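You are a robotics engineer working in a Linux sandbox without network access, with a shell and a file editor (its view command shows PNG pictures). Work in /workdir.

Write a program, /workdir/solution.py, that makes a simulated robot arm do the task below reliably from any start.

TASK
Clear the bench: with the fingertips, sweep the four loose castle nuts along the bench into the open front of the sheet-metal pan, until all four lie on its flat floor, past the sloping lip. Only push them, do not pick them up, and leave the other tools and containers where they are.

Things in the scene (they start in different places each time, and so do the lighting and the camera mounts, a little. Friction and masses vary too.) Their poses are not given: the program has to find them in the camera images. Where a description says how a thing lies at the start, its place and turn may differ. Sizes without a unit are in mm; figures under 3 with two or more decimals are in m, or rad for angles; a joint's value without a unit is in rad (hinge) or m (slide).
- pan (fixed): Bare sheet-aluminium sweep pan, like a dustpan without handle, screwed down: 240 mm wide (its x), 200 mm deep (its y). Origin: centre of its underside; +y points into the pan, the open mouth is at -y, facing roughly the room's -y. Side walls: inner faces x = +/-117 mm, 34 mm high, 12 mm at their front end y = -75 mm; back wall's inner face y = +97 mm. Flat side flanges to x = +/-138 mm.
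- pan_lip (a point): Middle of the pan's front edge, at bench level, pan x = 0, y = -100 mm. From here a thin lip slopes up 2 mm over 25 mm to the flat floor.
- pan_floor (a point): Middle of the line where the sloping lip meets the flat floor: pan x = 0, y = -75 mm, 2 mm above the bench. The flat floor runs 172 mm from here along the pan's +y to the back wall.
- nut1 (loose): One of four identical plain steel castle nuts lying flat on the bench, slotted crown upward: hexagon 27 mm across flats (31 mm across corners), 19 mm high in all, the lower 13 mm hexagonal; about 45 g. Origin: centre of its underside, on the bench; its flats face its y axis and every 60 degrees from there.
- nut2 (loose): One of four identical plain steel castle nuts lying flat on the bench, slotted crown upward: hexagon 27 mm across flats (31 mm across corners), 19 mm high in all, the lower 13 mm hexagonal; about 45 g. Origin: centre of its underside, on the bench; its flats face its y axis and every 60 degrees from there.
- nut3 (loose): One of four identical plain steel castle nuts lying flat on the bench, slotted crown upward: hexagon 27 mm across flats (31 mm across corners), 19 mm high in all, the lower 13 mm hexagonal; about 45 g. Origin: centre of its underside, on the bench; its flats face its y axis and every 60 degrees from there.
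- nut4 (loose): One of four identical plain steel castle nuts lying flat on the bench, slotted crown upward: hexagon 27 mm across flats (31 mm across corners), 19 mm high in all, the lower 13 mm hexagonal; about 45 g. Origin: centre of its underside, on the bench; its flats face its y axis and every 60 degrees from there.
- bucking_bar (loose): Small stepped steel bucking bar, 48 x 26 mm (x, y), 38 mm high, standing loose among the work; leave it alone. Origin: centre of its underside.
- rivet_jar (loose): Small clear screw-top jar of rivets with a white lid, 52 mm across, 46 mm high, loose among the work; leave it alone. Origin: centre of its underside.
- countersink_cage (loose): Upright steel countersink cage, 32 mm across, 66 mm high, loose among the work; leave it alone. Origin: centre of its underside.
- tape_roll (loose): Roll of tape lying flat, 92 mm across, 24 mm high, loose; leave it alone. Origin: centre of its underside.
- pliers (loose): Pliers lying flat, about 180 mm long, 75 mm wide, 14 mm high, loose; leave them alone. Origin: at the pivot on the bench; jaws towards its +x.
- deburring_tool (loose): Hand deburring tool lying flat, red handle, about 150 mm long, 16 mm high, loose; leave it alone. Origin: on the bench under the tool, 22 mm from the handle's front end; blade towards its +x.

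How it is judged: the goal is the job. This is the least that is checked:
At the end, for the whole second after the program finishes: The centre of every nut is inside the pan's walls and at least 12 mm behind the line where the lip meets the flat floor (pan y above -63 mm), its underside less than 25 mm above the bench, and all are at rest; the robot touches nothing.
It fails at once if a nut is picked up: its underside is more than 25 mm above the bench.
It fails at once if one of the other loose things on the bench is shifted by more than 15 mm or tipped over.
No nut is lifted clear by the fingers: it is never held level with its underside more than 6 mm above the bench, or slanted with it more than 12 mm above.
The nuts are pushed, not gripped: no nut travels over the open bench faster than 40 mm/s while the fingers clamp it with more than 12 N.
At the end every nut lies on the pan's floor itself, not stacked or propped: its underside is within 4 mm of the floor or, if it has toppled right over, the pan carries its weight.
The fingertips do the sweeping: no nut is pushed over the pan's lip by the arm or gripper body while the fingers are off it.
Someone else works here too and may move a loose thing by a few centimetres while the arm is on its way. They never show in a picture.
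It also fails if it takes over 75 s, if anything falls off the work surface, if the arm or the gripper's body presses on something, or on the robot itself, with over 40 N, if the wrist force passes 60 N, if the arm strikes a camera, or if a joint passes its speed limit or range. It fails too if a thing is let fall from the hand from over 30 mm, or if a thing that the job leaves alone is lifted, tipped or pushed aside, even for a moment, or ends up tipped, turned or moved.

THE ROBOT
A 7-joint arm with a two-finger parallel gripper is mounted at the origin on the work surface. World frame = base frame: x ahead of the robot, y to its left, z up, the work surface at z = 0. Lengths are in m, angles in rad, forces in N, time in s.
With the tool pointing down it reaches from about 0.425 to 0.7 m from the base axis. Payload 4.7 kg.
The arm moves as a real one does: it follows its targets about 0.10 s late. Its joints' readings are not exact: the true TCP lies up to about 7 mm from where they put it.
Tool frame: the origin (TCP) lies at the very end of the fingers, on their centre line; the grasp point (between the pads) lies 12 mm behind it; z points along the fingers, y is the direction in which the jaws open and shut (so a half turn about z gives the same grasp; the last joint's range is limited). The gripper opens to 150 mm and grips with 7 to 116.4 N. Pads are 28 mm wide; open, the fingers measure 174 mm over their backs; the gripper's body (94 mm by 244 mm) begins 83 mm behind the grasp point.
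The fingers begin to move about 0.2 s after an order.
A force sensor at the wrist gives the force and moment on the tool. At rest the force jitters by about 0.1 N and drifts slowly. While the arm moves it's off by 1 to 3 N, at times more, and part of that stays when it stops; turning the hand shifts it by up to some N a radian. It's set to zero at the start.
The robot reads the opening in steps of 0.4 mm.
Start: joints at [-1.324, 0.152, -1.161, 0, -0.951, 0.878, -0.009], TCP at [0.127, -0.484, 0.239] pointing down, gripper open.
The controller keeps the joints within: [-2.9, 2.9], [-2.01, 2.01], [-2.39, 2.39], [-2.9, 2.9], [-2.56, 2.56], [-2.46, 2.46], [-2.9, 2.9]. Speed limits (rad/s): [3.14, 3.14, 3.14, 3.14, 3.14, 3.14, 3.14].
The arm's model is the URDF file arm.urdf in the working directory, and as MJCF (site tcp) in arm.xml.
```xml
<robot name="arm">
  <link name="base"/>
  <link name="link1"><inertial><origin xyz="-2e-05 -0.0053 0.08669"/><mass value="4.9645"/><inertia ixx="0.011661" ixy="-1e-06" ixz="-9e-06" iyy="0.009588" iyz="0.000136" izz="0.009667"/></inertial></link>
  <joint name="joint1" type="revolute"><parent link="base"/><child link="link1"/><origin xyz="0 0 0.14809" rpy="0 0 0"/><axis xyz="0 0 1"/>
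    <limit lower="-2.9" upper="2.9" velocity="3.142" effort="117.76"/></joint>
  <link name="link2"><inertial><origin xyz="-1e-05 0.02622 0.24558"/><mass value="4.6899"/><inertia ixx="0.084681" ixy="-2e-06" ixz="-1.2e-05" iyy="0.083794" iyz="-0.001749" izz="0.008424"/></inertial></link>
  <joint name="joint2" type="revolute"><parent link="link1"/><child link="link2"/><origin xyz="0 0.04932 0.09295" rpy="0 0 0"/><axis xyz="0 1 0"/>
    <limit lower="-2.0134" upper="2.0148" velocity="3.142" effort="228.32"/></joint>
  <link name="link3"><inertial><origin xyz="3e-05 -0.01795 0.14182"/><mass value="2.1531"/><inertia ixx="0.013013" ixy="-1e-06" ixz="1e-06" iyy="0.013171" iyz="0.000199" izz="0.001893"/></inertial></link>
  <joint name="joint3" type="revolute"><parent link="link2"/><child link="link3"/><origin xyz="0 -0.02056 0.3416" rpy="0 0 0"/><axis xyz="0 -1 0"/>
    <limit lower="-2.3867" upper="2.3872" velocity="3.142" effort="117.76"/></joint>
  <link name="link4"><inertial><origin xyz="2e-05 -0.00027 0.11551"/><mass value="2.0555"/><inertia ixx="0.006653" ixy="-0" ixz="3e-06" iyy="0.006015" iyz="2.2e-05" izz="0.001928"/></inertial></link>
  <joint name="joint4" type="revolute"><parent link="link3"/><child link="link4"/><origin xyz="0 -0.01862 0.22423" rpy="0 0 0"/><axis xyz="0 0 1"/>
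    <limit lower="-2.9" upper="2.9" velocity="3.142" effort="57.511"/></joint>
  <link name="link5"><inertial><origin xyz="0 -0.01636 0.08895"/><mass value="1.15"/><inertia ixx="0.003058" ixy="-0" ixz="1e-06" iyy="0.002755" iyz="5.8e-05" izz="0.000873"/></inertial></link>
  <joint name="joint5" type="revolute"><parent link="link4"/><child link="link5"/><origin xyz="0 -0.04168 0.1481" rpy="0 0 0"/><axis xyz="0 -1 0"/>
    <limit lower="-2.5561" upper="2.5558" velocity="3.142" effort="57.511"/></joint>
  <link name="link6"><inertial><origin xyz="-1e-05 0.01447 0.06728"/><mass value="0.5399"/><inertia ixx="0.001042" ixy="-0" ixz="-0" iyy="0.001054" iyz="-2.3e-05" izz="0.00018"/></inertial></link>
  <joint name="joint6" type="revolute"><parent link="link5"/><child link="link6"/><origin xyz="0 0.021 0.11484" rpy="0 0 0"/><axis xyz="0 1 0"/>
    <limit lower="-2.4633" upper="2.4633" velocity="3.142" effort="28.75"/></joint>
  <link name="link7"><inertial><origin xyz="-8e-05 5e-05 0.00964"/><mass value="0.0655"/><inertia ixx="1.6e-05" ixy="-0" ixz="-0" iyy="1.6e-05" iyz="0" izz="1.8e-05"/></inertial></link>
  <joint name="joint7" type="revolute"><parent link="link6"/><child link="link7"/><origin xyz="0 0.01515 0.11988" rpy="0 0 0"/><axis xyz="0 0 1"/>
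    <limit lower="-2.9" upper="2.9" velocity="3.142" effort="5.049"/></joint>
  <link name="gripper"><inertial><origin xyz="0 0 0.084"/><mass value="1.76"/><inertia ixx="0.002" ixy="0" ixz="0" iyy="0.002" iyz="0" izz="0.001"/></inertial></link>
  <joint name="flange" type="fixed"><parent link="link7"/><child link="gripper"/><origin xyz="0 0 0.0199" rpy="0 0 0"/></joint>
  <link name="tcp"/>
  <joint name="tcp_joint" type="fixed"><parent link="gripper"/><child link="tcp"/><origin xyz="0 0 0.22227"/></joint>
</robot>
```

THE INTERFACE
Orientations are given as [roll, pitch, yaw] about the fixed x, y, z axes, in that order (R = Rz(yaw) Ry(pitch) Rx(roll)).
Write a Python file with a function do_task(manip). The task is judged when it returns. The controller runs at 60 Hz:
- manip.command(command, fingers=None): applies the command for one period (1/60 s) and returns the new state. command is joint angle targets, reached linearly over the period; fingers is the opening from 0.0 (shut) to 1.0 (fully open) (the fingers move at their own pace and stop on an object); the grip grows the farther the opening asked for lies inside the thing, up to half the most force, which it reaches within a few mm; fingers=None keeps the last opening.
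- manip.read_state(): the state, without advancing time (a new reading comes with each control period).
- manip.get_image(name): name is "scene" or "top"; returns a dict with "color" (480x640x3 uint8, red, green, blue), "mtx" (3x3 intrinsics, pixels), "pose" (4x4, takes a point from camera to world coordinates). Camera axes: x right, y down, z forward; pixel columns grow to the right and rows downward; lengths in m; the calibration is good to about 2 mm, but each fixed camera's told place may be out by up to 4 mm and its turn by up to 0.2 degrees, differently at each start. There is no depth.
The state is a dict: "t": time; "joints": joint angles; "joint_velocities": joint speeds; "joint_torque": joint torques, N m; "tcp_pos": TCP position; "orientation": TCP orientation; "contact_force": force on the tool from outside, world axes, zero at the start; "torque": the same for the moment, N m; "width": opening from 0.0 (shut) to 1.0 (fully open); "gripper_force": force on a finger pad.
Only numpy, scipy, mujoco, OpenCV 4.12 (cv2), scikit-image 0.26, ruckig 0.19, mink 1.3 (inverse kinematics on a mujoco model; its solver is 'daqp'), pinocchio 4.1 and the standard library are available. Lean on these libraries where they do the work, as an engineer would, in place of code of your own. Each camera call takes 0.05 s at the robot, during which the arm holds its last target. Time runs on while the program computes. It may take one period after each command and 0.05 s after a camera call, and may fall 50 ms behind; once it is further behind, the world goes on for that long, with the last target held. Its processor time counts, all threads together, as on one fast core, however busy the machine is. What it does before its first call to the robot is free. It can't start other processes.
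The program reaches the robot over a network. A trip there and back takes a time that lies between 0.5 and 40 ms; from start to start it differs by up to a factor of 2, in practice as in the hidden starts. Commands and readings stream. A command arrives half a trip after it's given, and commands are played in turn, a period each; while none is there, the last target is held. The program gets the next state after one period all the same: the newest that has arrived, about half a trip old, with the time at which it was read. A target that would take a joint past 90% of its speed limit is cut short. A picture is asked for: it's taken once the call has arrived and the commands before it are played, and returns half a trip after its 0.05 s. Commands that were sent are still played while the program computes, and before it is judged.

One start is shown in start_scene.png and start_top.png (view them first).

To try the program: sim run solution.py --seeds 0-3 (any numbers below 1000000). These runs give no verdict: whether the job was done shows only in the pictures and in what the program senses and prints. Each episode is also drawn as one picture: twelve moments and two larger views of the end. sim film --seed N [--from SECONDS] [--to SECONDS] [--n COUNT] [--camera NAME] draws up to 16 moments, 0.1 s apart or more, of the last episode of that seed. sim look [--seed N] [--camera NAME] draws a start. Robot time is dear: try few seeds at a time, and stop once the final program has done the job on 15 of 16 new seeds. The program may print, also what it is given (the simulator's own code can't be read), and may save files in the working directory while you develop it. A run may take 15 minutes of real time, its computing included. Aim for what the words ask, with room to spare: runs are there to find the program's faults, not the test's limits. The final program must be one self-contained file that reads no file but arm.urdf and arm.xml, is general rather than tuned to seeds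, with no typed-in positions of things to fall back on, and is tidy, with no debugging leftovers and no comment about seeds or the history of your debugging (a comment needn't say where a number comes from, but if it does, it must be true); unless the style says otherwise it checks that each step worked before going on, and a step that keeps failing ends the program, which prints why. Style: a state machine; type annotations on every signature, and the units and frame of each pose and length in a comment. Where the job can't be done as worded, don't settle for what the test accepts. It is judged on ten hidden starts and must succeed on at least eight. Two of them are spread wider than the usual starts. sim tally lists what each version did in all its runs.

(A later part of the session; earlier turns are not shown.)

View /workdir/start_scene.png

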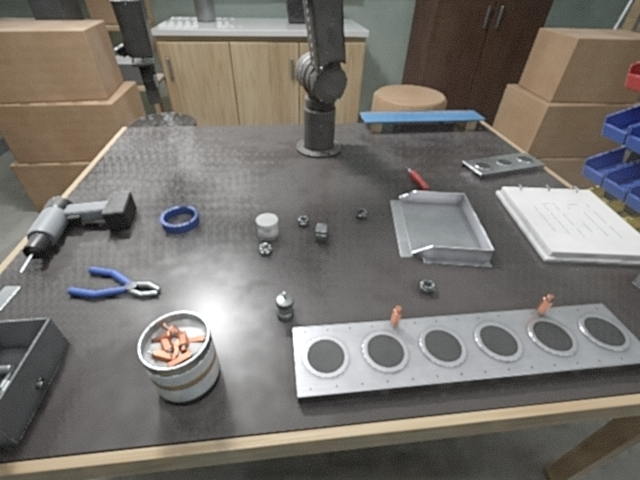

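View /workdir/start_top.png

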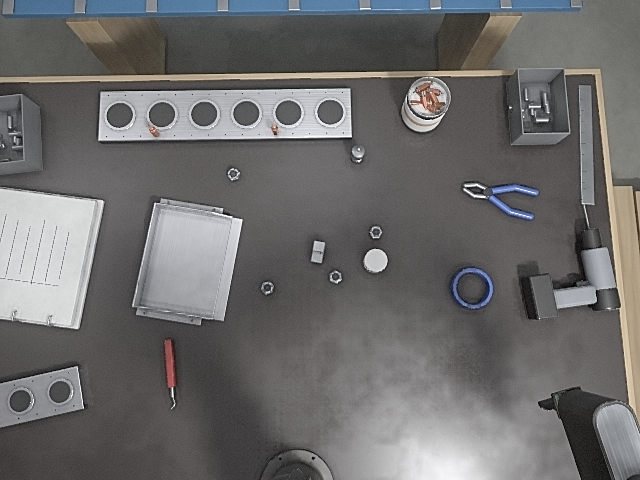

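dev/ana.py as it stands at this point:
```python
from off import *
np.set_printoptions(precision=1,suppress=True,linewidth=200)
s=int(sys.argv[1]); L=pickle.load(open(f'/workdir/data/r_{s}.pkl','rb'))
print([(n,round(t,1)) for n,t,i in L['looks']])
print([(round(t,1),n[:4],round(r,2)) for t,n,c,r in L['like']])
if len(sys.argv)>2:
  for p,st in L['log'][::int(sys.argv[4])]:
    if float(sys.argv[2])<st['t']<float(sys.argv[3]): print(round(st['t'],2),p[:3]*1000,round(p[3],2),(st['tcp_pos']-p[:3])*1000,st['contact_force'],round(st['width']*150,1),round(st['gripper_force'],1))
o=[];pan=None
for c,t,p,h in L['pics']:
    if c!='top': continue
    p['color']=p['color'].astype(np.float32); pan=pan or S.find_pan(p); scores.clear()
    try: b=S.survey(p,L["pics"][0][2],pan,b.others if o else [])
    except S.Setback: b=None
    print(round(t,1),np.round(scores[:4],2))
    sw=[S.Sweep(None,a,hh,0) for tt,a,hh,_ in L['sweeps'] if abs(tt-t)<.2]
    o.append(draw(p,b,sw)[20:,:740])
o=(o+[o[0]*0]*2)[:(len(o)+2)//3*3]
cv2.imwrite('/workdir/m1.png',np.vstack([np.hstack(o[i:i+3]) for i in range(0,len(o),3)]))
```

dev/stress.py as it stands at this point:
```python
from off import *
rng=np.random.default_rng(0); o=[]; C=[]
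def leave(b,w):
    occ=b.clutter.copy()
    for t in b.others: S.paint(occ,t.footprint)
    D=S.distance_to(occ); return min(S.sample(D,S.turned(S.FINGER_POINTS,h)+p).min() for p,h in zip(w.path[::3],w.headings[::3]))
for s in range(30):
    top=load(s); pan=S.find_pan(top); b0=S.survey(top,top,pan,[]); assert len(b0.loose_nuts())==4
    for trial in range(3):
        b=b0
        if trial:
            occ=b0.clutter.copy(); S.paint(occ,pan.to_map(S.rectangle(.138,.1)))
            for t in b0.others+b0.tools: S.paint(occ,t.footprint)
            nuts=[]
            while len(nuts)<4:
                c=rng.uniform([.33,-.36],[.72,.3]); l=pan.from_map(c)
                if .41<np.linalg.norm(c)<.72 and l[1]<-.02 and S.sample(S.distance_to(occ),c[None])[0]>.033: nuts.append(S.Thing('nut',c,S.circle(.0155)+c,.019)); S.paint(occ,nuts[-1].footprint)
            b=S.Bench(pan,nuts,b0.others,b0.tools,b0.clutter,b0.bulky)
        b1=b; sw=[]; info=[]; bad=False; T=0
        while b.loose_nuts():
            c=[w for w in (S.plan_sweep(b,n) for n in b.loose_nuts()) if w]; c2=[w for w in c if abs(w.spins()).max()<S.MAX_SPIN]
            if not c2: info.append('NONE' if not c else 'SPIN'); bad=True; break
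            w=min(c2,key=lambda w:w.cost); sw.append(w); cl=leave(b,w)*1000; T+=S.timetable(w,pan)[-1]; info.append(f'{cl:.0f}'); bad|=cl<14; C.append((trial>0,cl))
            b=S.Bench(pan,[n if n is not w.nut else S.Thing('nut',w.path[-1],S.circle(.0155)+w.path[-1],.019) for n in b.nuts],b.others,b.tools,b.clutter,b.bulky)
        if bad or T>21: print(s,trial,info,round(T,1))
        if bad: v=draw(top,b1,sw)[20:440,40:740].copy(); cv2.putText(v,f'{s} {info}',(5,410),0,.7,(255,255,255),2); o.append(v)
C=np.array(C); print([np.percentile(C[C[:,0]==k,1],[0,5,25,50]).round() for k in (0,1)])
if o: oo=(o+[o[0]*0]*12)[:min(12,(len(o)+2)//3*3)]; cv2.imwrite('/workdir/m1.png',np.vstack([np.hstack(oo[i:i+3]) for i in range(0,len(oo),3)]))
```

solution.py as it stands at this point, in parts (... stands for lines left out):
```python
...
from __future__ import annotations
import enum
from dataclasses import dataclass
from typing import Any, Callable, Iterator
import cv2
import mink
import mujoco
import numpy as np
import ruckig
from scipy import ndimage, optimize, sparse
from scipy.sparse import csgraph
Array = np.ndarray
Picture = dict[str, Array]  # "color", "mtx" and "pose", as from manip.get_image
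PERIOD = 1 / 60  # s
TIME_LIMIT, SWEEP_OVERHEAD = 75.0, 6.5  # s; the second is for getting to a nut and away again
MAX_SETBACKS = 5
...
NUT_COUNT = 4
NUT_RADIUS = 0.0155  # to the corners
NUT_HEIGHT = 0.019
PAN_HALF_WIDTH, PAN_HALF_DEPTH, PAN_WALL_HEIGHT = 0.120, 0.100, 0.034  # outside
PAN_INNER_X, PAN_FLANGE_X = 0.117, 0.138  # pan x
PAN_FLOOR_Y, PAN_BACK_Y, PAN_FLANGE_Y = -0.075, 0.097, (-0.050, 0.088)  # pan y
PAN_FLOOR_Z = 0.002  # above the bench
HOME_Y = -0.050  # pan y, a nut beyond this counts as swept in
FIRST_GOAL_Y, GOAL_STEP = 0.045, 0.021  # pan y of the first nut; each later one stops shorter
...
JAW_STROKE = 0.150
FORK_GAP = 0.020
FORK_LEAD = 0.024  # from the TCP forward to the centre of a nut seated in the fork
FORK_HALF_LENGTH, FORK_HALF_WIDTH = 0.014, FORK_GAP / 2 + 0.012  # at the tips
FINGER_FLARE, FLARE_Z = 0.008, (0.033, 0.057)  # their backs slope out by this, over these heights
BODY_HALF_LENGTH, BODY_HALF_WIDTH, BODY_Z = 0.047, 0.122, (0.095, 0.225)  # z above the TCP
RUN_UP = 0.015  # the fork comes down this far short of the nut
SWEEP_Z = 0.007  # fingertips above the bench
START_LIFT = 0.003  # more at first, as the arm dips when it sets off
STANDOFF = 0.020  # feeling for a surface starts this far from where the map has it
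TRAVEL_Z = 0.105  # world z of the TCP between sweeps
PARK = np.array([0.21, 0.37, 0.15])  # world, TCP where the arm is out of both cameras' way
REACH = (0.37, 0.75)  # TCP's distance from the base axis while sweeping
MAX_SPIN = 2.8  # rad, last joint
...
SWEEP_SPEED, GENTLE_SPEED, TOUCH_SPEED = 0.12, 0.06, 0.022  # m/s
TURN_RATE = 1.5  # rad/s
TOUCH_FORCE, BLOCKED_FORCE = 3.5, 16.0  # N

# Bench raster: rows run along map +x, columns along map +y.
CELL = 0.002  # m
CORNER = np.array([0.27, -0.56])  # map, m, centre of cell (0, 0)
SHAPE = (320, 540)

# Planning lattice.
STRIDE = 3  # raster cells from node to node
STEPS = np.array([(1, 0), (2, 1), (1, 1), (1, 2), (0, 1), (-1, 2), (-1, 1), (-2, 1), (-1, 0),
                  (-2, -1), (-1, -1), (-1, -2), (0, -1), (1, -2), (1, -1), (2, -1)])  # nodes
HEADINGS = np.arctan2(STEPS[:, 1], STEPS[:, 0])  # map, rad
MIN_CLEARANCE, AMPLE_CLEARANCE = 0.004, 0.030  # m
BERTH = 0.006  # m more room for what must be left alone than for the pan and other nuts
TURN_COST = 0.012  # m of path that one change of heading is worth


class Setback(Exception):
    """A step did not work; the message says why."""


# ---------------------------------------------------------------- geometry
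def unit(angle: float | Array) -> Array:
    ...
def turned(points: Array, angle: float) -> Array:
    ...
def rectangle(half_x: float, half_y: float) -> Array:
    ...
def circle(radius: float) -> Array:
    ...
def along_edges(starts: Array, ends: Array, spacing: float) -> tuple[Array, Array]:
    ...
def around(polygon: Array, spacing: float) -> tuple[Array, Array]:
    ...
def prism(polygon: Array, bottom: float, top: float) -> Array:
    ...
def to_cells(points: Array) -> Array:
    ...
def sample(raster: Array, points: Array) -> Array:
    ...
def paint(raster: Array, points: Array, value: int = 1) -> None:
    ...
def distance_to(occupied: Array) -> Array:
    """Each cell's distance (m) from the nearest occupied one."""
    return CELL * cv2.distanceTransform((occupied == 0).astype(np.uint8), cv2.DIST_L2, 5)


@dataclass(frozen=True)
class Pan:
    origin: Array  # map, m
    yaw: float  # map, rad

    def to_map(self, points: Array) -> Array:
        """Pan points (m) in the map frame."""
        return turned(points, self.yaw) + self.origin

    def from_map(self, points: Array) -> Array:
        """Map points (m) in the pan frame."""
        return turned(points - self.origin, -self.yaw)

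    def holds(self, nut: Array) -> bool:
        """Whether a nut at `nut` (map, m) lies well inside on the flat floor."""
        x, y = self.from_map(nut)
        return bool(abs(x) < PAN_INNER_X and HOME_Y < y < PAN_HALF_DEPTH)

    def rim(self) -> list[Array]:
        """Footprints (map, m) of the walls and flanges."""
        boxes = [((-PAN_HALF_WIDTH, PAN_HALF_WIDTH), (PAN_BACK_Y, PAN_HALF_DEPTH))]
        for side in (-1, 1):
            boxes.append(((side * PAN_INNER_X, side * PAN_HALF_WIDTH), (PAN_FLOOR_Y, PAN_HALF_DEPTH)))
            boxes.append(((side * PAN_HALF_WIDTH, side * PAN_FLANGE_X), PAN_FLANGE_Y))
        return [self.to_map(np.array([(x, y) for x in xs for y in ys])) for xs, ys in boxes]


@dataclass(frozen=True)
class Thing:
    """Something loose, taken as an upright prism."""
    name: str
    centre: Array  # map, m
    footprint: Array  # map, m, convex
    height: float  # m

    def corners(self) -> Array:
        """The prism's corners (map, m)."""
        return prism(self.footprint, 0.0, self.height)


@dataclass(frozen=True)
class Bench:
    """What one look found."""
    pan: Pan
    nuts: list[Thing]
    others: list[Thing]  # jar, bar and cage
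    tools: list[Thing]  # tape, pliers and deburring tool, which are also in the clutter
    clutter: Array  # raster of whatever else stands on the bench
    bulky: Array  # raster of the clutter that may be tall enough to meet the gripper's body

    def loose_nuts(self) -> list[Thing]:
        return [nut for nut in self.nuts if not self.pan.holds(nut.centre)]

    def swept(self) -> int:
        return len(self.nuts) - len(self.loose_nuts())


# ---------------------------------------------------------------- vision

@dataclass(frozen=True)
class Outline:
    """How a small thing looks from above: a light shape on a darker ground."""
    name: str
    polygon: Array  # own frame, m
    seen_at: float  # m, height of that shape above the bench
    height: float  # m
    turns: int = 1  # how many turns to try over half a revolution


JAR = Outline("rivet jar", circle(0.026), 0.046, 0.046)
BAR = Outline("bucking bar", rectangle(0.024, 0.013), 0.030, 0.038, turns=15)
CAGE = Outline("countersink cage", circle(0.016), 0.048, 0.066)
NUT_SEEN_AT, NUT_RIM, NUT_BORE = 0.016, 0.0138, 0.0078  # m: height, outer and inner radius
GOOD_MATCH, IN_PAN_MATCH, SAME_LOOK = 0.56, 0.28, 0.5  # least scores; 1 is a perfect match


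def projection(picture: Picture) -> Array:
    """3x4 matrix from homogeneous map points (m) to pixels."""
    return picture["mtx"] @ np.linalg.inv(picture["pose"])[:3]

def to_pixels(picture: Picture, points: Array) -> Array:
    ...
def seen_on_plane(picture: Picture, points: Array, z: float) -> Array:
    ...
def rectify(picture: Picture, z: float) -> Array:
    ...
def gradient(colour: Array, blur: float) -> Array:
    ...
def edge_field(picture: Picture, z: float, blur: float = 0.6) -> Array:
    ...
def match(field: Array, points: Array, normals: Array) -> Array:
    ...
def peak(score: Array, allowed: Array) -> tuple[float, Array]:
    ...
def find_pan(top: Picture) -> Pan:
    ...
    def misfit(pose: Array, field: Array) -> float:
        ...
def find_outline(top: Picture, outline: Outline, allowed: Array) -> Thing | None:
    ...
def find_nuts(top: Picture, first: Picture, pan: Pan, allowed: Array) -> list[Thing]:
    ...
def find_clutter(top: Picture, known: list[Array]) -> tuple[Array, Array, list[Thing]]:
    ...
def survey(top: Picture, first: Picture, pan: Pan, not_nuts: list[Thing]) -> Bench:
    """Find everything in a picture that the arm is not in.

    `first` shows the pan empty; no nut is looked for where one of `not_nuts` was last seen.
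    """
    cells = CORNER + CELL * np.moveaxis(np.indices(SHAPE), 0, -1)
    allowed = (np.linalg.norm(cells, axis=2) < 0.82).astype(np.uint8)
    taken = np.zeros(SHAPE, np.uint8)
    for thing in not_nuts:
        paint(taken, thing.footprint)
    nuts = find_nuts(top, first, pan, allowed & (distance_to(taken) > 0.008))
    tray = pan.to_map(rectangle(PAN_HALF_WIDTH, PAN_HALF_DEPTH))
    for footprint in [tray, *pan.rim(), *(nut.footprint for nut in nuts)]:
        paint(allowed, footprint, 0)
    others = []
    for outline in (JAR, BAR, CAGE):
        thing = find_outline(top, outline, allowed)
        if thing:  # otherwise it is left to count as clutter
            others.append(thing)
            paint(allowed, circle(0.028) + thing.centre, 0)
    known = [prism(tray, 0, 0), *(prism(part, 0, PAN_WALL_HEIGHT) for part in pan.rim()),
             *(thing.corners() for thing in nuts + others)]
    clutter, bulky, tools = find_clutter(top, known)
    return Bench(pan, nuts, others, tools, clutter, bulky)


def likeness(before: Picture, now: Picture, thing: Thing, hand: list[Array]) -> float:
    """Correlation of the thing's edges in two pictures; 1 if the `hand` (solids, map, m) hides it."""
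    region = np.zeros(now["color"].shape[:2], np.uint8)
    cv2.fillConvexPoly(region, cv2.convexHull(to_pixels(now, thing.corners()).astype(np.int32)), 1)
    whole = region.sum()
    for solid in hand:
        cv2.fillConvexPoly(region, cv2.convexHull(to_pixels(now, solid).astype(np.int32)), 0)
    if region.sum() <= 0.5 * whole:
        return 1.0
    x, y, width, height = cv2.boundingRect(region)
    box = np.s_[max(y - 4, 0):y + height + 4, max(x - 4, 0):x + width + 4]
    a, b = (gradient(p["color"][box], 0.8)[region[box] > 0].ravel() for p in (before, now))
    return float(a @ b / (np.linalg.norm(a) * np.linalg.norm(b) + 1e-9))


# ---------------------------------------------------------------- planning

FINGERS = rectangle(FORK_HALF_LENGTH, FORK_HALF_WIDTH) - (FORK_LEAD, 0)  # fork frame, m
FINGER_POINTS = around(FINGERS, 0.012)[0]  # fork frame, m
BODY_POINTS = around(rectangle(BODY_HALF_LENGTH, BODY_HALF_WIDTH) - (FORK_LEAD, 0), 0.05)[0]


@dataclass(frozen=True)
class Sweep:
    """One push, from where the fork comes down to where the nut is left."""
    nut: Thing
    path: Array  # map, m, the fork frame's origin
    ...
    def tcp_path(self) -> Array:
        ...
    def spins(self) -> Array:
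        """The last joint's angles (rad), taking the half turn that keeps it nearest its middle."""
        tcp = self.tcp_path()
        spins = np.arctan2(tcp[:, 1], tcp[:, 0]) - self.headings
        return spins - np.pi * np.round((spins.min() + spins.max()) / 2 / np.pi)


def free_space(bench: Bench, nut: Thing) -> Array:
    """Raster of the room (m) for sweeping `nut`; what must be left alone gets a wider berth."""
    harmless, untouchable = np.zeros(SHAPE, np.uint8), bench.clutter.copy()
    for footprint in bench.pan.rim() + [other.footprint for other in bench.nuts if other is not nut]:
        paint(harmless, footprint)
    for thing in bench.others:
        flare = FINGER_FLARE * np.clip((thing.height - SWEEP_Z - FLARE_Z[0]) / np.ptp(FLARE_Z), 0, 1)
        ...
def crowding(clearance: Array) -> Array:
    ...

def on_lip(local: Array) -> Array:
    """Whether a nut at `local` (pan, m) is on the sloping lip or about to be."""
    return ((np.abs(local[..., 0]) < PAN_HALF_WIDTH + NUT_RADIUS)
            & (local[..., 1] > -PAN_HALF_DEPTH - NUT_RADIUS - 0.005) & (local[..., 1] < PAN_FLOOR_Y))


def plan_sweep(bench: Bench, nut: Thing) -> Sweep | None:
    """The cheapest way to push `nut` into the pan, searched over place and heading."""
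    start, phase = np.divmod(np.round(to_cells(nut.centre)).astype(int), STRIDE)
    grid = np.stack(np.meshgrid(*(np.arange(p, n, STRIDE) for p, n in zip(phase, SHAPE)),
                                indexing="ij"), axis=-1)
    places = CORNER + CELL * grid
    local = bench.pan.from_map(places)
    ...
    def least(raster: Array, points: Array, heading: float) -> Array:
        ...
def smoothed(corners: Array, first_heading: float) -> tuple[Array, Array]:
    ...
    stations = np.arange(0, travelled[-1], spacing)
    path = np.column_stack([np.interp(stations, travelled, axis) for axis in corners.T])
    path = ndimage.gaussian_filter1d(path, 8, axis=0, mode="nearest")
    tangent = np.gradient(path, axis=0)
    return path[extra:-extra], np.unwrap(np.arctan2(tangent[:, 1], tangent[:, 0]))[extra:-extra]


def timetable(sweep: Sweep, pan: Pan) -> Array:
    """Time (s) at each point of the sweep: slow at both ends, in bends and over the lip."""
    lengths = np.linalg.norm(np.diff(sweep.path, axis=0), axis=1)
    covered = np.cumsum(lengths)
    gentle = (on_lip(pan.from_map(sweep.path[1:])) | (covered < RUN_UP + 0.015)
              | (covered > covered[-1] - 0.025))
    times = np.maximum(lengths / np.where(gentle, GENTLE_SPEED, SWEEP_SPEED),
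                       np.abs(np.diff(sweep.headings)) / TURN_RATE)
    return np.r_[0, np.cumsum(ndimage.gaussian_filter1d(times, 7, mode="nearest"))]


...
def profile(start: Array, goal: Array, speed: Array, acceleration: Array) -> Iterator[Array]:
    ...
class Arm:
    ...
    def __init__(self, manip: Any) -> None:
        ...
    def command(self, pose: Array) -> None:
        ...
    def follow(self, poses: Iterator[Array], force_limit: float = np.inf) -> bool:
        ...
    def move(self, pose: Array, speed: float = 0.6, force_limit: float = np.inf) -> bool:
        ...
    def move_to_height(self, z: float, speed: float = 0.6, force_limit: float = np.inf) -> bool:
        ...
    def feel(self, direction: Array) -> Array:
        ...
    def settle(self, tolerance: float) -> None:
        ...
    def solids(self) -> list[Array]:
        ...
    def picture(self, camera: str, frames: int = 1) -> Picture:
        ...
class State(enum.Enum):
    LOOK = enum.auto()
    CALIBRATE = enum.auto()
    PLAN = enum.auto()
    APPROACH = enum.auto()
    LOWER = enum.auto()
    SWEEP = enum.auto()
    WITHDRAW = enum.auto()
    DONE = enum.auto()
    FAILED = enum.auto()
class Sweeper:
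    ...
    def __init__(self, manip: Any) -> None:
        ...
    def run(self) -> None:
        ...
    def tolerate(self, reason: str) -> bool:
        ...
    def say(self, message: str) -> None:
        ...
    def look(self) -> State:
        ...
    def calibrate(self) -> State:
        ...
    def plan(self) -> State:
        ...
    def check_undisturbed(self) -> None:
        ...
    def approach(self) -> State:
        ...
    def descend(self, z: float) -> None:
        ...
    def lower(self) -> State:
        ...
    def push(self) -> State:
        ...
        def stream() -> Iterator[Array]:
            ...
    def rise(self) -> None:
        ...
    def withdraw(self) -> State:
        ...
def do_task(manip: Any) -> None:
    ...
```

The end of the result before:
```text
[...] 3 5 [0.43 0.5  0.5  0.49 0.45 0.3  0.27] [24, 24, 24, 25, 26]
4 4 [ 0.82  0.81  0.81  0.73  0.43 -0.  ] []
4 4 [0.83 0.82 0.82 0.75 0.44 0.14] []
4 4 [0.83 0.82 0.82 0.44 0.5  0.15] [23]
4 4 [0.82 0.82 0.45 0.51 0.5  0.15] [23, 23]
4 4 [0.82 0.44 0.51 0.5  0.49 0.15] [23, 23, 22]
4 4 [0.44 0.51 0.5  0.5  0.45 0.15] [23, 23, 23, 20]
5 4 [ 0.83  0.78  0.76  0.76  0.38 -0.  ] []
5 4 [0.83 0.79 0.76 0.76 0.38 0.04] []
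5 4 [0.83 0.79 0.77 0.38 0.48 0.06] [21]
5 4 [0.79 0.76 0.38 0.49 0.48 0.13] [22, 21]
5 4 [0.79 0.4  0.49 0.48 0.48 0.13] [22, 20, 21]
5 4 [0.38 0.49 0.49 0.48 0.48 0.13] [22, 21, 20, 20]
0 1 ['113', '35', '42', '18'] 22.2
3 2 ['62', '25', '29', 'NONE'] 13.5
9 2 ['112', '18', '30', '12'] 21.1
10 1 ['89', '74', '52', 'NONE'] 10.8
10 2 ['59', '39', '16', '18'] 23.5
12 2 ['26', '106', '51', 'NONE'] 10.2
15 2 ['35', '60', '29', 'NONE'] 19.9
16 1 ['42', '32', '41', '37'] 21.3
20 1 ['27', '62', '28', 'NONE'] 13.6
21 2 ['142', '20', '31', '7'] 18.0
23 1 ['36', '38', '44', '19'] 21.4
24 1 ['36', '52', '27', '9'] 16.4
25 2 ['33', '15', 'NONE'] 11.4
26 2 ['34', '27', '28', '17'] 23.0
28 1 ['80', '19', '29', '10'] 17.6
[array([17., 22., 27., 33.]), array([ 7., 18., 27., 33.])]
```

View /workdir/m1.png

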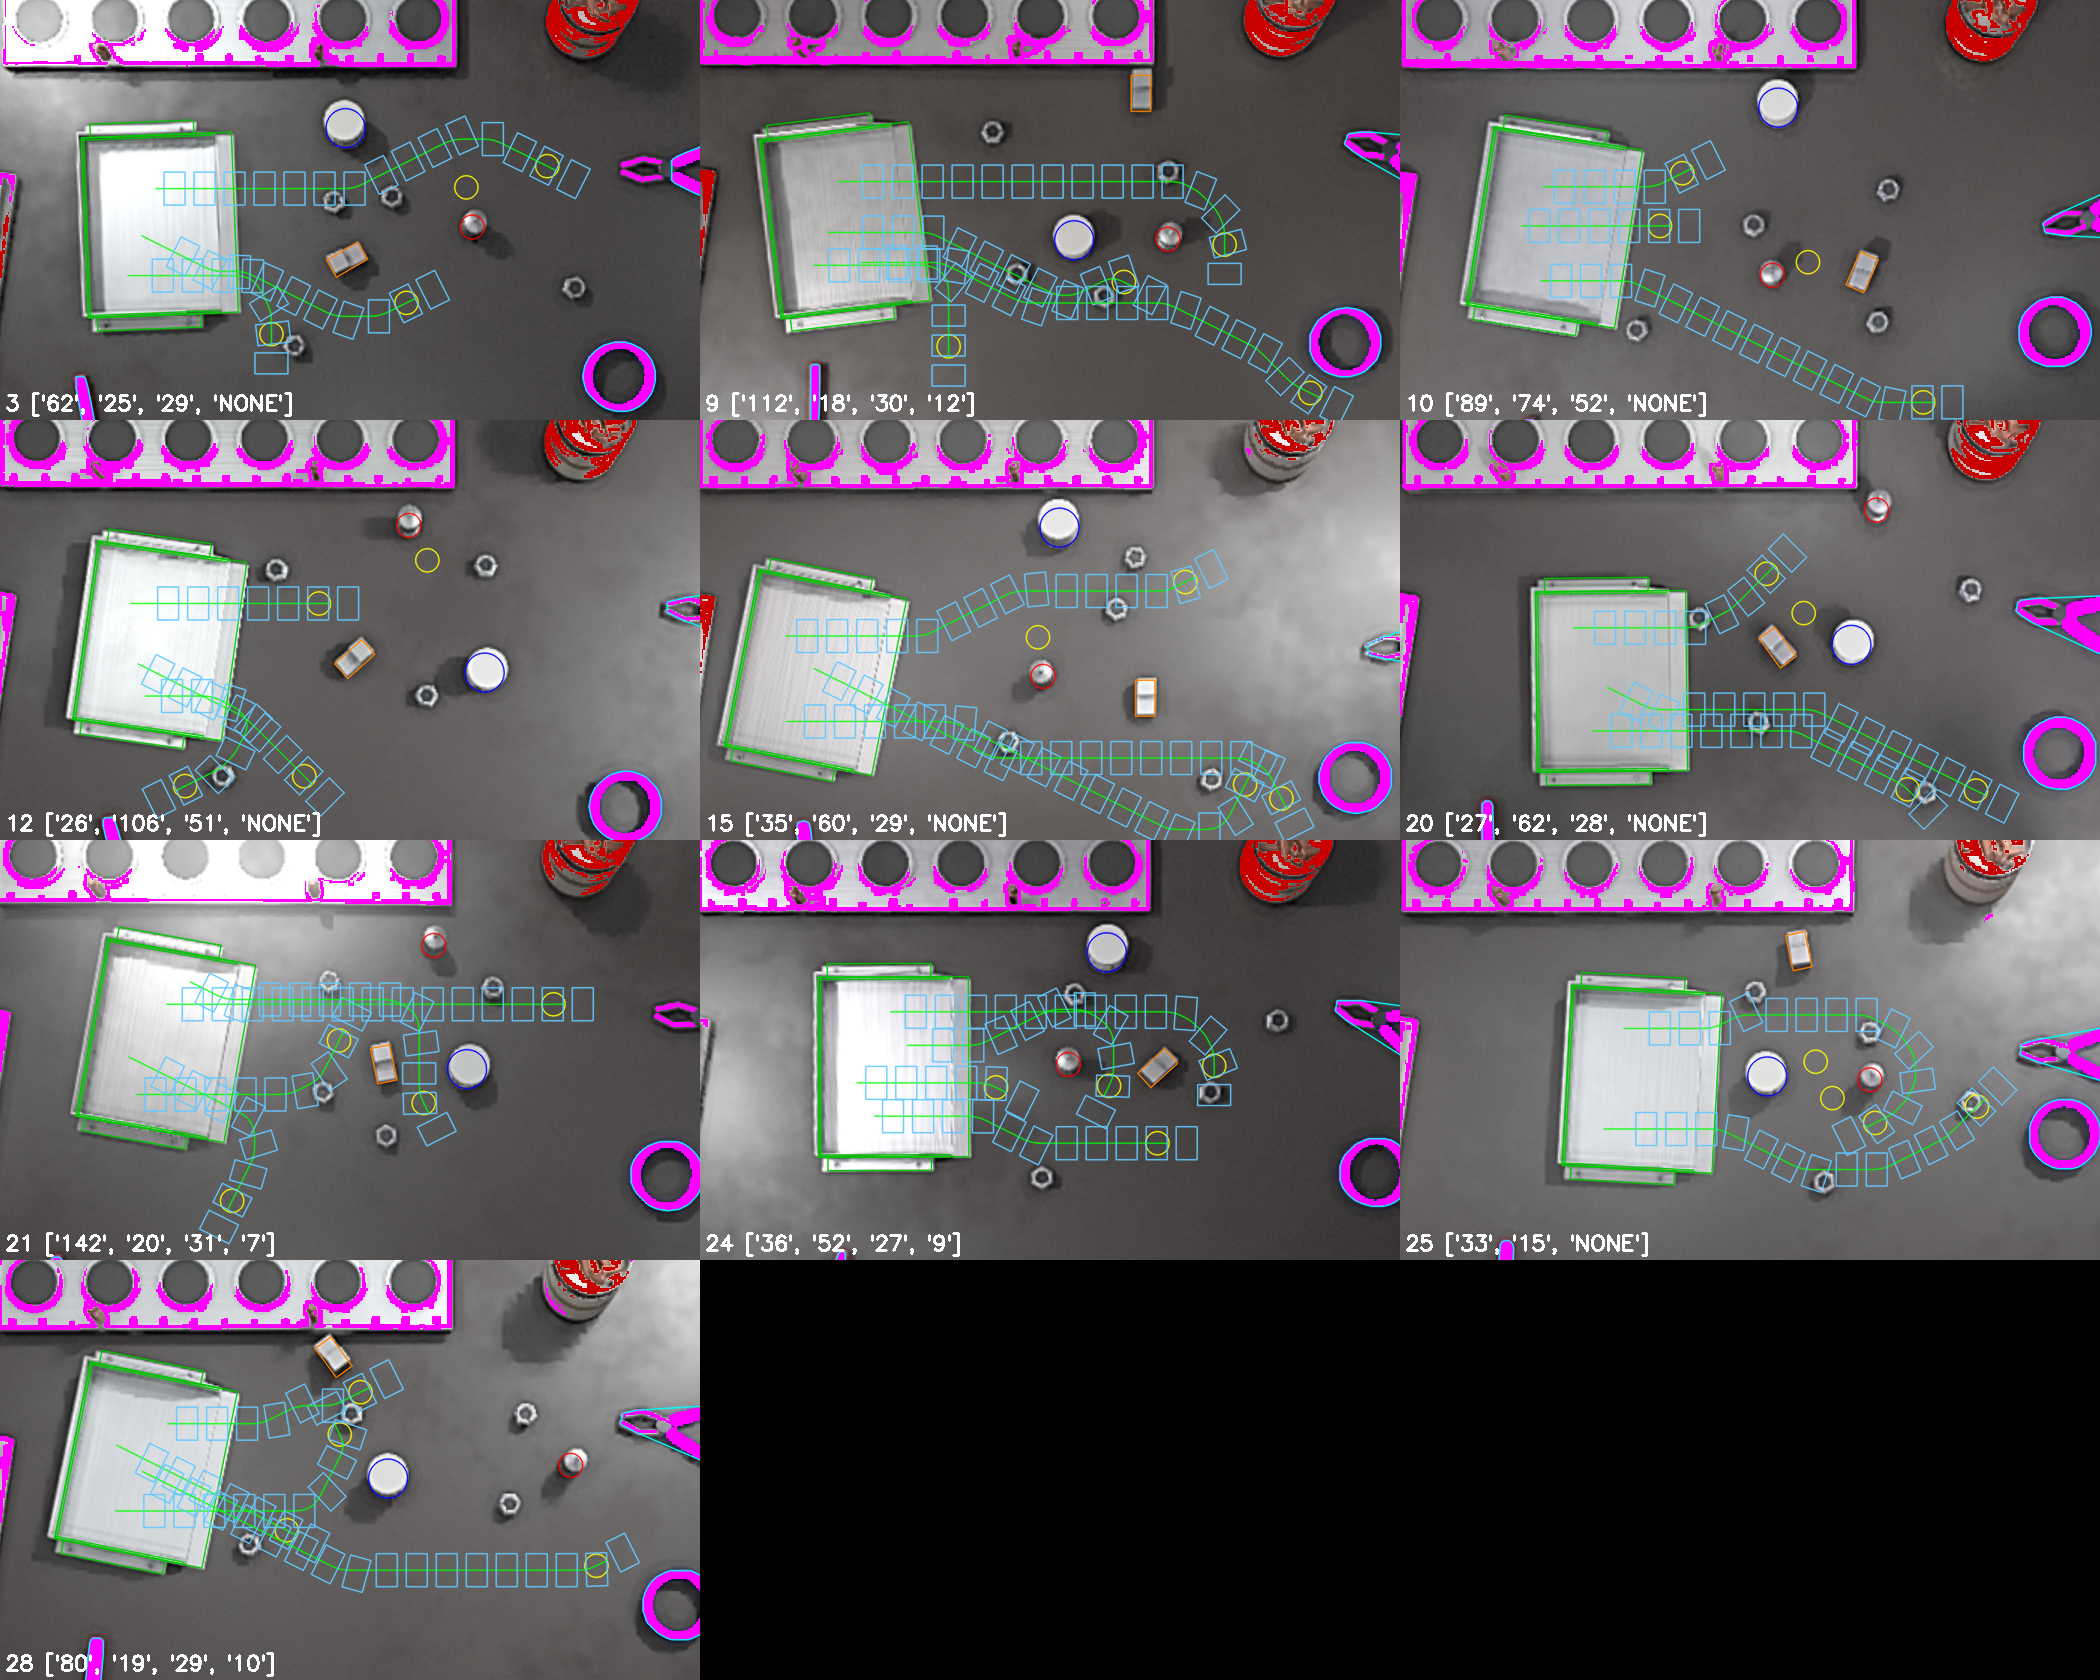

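```bash
cd /workdir; python3 - <<'E'
s=open('solution.py').read()
def rep(a,b):
    global s
    assert s.count(a)==1,a
    s=s.replace(a,b)
def between(a,b,new):
    global s
    i=s.index(a); j=s.index(b,i); s=s[:i]+new+s[j:]
rep("0.56, 0.28, 0.5","0.56, 0.32, 0.5")
rep('''    height: float  # m
    turns''','''    height: float  # m, up to which it is about that wide
    turns''')
rep("circle(0.016), 0.048, 0.066)","circle(0.016), 0.048, 0.054)  # only its spindle stands higher")
rep("TURN_COST = 0.012  # m of path that one change of heading is worth\n","TURN_COST, CRAB_COST = 0.012, 0.05  # m of path that a change of heading or a crabwise step is worth\nCRAB_RANGE = 0.04  # m from the nut's start, within which it may be pushed crabwise\n")
between("def plan_sweep","def timetable",'''def node_costs(bench: Bench, nut: Thing, places: Array, start: tuple[int, int]) -> tuple[Array, Array]:
    """Costs on the lattice of `places` (map, m), on which `nut` lies at the node `start`.

    Returns the cost per metre at each heading and node, and the cost (m) of coming down behind the
    nut at each heading. Both are infinite where there is no room.
    """
    pad = 80  # cells, more than any part of the hand lies from the fork frame's origin
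    room, headroom = (np.pad(raster, pad, mode="edge")
                      for raster in (free_space(bench, nut), distance_to(bench.bulky)))
    rows, columns = places.shape[:2]

    def least(raster: Array, points: Array, heading: float) -> Array:
        """At every node, the raster's least value under `points` (fork frame, m)."""
        firsts = np.round(to_cells(places[0, 0] + turned(points, heading))).astype(int) + pad
        return np.min([raster[i::STRIDE, j::STRIDE][:rows, :columns] for i, j in firsts], axis=0)

    nut_room = least(room, np.zeros((1, 2)), 0.0) - NUT_RADIUS
    nut_room += max(0.0, 2 * MIN_CLEARANCE - nut_room[start])  # it may stay as close as it lies
    lip = on_lip(bench.pan.from_map(places))
    rates, entries = [], []
    for heading in HEADINGS:
        rate = 1 + crowding(np.minimum(nut_room, least(room, FINGER_POINTS, heading)))
        rate += 8 * (1 - np.sin(heading - bench.pan.yaw)) * lip  # cross the lip squarely
        rate += 20 * (least(headroom, BODY_POINTS, heading) < 0.012)
        radius = np.linalg.norm(places - FORK_LEAD * unit(heading), axis=2)
        rates.append(np.where((radius > REACH[0]) & (radius < REACH[1]), rate, np.inf))
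        entries.append(0.04 * (1 + crowding(least(room, FINGER_POINTS - (RUN_UP, 0), heading)[start])))
    return np.array(rates), np.array(entries)


def lattice_graph(rates: Array, entries: Array, start: tuple[int, int]) -> tuple[sparse.csr_matrix, Array]:
    """The graph of pushes, and its nodes as (heading, row, column); one more, last, is the source.

    A step goes forward and may turn by one heading. Near the start it may instead go crabwise by
    one heading, which lets the fingers keep away from something that the nut lies close to.
    """
    nodes = np.argwhere(np.isfinite(rates))
    source = len(nodes)
    number = np.full(np.add(rates.shape, (0, 2, 2)), -1)  # the rim of -1 ends steps off the raster
    number[tuple(nodes.T)] = np.arange(source)
    rate = rates[tuple(nodes.T)]
    near = np.flatnonzero(STRIDE * CELL * np.linalg.norm(nodes[:, 1:] - start, axis=1) < CRAB_RANGE)
    edges = [(np.full(len(STEPS), source), number[:, start[0], start[1]], entries)]
    for turn, crab in ((-1, 0), (0, 0), (1, 0), (0, -1), (0, 1)):
        tails = near if crab else np.arange(source)
        step = STEPS[(nodes[tails, 0] + crab) % len(STEPS)]
        heads = number[((nodes[tails, 0] + turn) % len(STEPS), *(nodes[tails, 1:] + step).T)]
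        costs = STRIDE * CELL * np.linalg.norm(step, axis=1) * (rate[tails] + rate[heads]) / 2
        edges.append((tails, heads, costs + TURN_COST * abs(turn) + CRAB_COST * abs(crab)))
    tails, heads, costs = (np.concatenate(part) for part in zip(*edges))
    usable = (heads >= 0) & np.isfinite(costs)
    return sparse.csr_matrix((costs[usable], (tails[usable], heads[usable])), (source + 1,) * 2), nodes


def plan_sweep(bench: Bench, nut: Thing) -> Sweep | None:
    """The cheapest way to push `nut` into the pan, searched over place and heading."""
    (row, column), phase = np.divmod(np.round(to_cells(nut.centre)).astype(int), STRIDE)
    start, places = (row, column), CELL_CENTRES[phase[0]::STRIDE, phase[1]::STRIDE]
    graph, nodes = lattice_graph(*node_costs(bench, nut, places, start), start)
    source = len(nodes)
    totals, previous = csgraph.dijkstra(graph, indices=source, return_predecessors=True)

    x, y = bench.pan.from_map(places[nodes[:, 1], nodes[:, 2]]).T
    at_goal = ((np.abs(x) < PAN_INNER_X) & (y > FIRST_GOAL_Y - GOAL_STEP * bench.swept())
               & (y < PAN_BACK_Y) & (np.sin(HEADINGS[nodes[:, 0]] - bench.pan.yaw) > 0.8))
    totals = np.where(at_goal, totals[:source], np.inf)
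    chain = [int(np.argmin(totals))]
    if not np.isfinite(totals[chain[0]]):
        return None
    while previous[chain[0]] != source:
        chain.insert(0, previous[chain[0]])
    corners = nut.centre + STRIDE * CELL * (nodes[chain, 1:] - start)
    return Sweep(*smoothed(corners, HEADINGS[nodes[chain[:-1], 0]]), float(totals[chain[-1]]))


def smoothed(corners: Array, headings: Array) -> tuple[Array, Array]:
    """Give a lattice path its run-up and round it off.

    `corners` (map, m) has one of `headings` (map, rad) on each leg. Returns points 1 mm apart and
    the heading at each.
    """
    spacing, extra = 0.001, 30  # m; points of straight line added at both ends for the filter
    corners = np.vstack([corners[0] - (RUN_UP + extra * spacing) * unit(headings[0]), corners,
                         corners[-1] + extra * spacing * unit(headings[-1])])
    headings = np.unwrap(np.r_[headings[0], headings, headings[-1]])
    travelled = np.r_[0, np.cumsum(np.linalg.norm(np.diff(corners, axis=0), axis=1))]
    stations = np.arange(0, travelled[-1], spacing)
    poses = np.column_stack([*(np.interp(stations, travelled, axis) for axis in corners.T),
                             headings[np.searchsorted(travelled[:-1], stations, side="right") - 1]])
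    poses = ndimage.gaussian_filter1d(poses, 8, axis=0, mode="nearest")[extra:-extra]
    return poses[:, :2], poses[:, 2]


''')
rep('''    nut: Thing
    path''','''    path''')
rep("SHAPE = (320, 540)\n","SHAPE = (320, 540)\nCELL_CENTRES = CORNER + CELL * np.moveaxis(np.indices(SHAPE), 0, -1)  # map, m\n")
rep('''    cells = CORNER + CELL * np.moveaxis(np.indices(SHAPE), 0, -1)
    allowed = (np.linalg.norm(cells, axis=2) < 0.82).astype(np.uint8)
''','''    allowed = (np.linalg.norm(CELL_CENTRES, axis=2) < REACH[1] + 0.07).astype(np.uint8)
''')
open('solution.py','w').write(s)
E
sed -i 's/S.Sweep(None,a,hh,0)/S.Sweep(a,hh,0)/' dev/ana.py
sed -i 's/n if n is not w.nut else/n if np.linalg.norm(n.centre-w.path[15])>.006 else/' dev/stress.py
python3 dev/stress.py; awk 'length>100{print FILENAME":"FNR": "length}' solution.py
```

View /workdir/m1.png

```text
10 1 ['89', '74', '36', '11'] 16.1
10 2 ['59', '39', '18', '18'] 23.0
15 2 ['35', '21', '60', '29'] 23.6
16 1 ['42', '32', '41', '37'] 21.2
20 1 ['27', '62', '28', '8'] 16.9
21 2 ['142', '20', '31', '9'] 17.3
23 1 ['36', '37', '44', '19'] 21.3
24 1 ['36', '52', '27', '12'] 16.3
25 2 ['33', '24', 'NONE'] 9.6
[array([17., 21., 27., 32.]), array([ 8., 19., 26., 32.])]
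solution.py:174: 102
solution.py:260: 101
solution.py:266: 101
solution.py:326: 103
solution.py:416: 102
solution.py:458: 101
solution.py:461: 101
solution.py:475: 101
solution.py:478: 103
solution.py:504: 103
solution.py:508: 107
solution.py:529: 103
solution.py:609: 101
solution.py:660: 106
solution.py:679: 101
solution.py:681: 103
solution.py:733: 101
```

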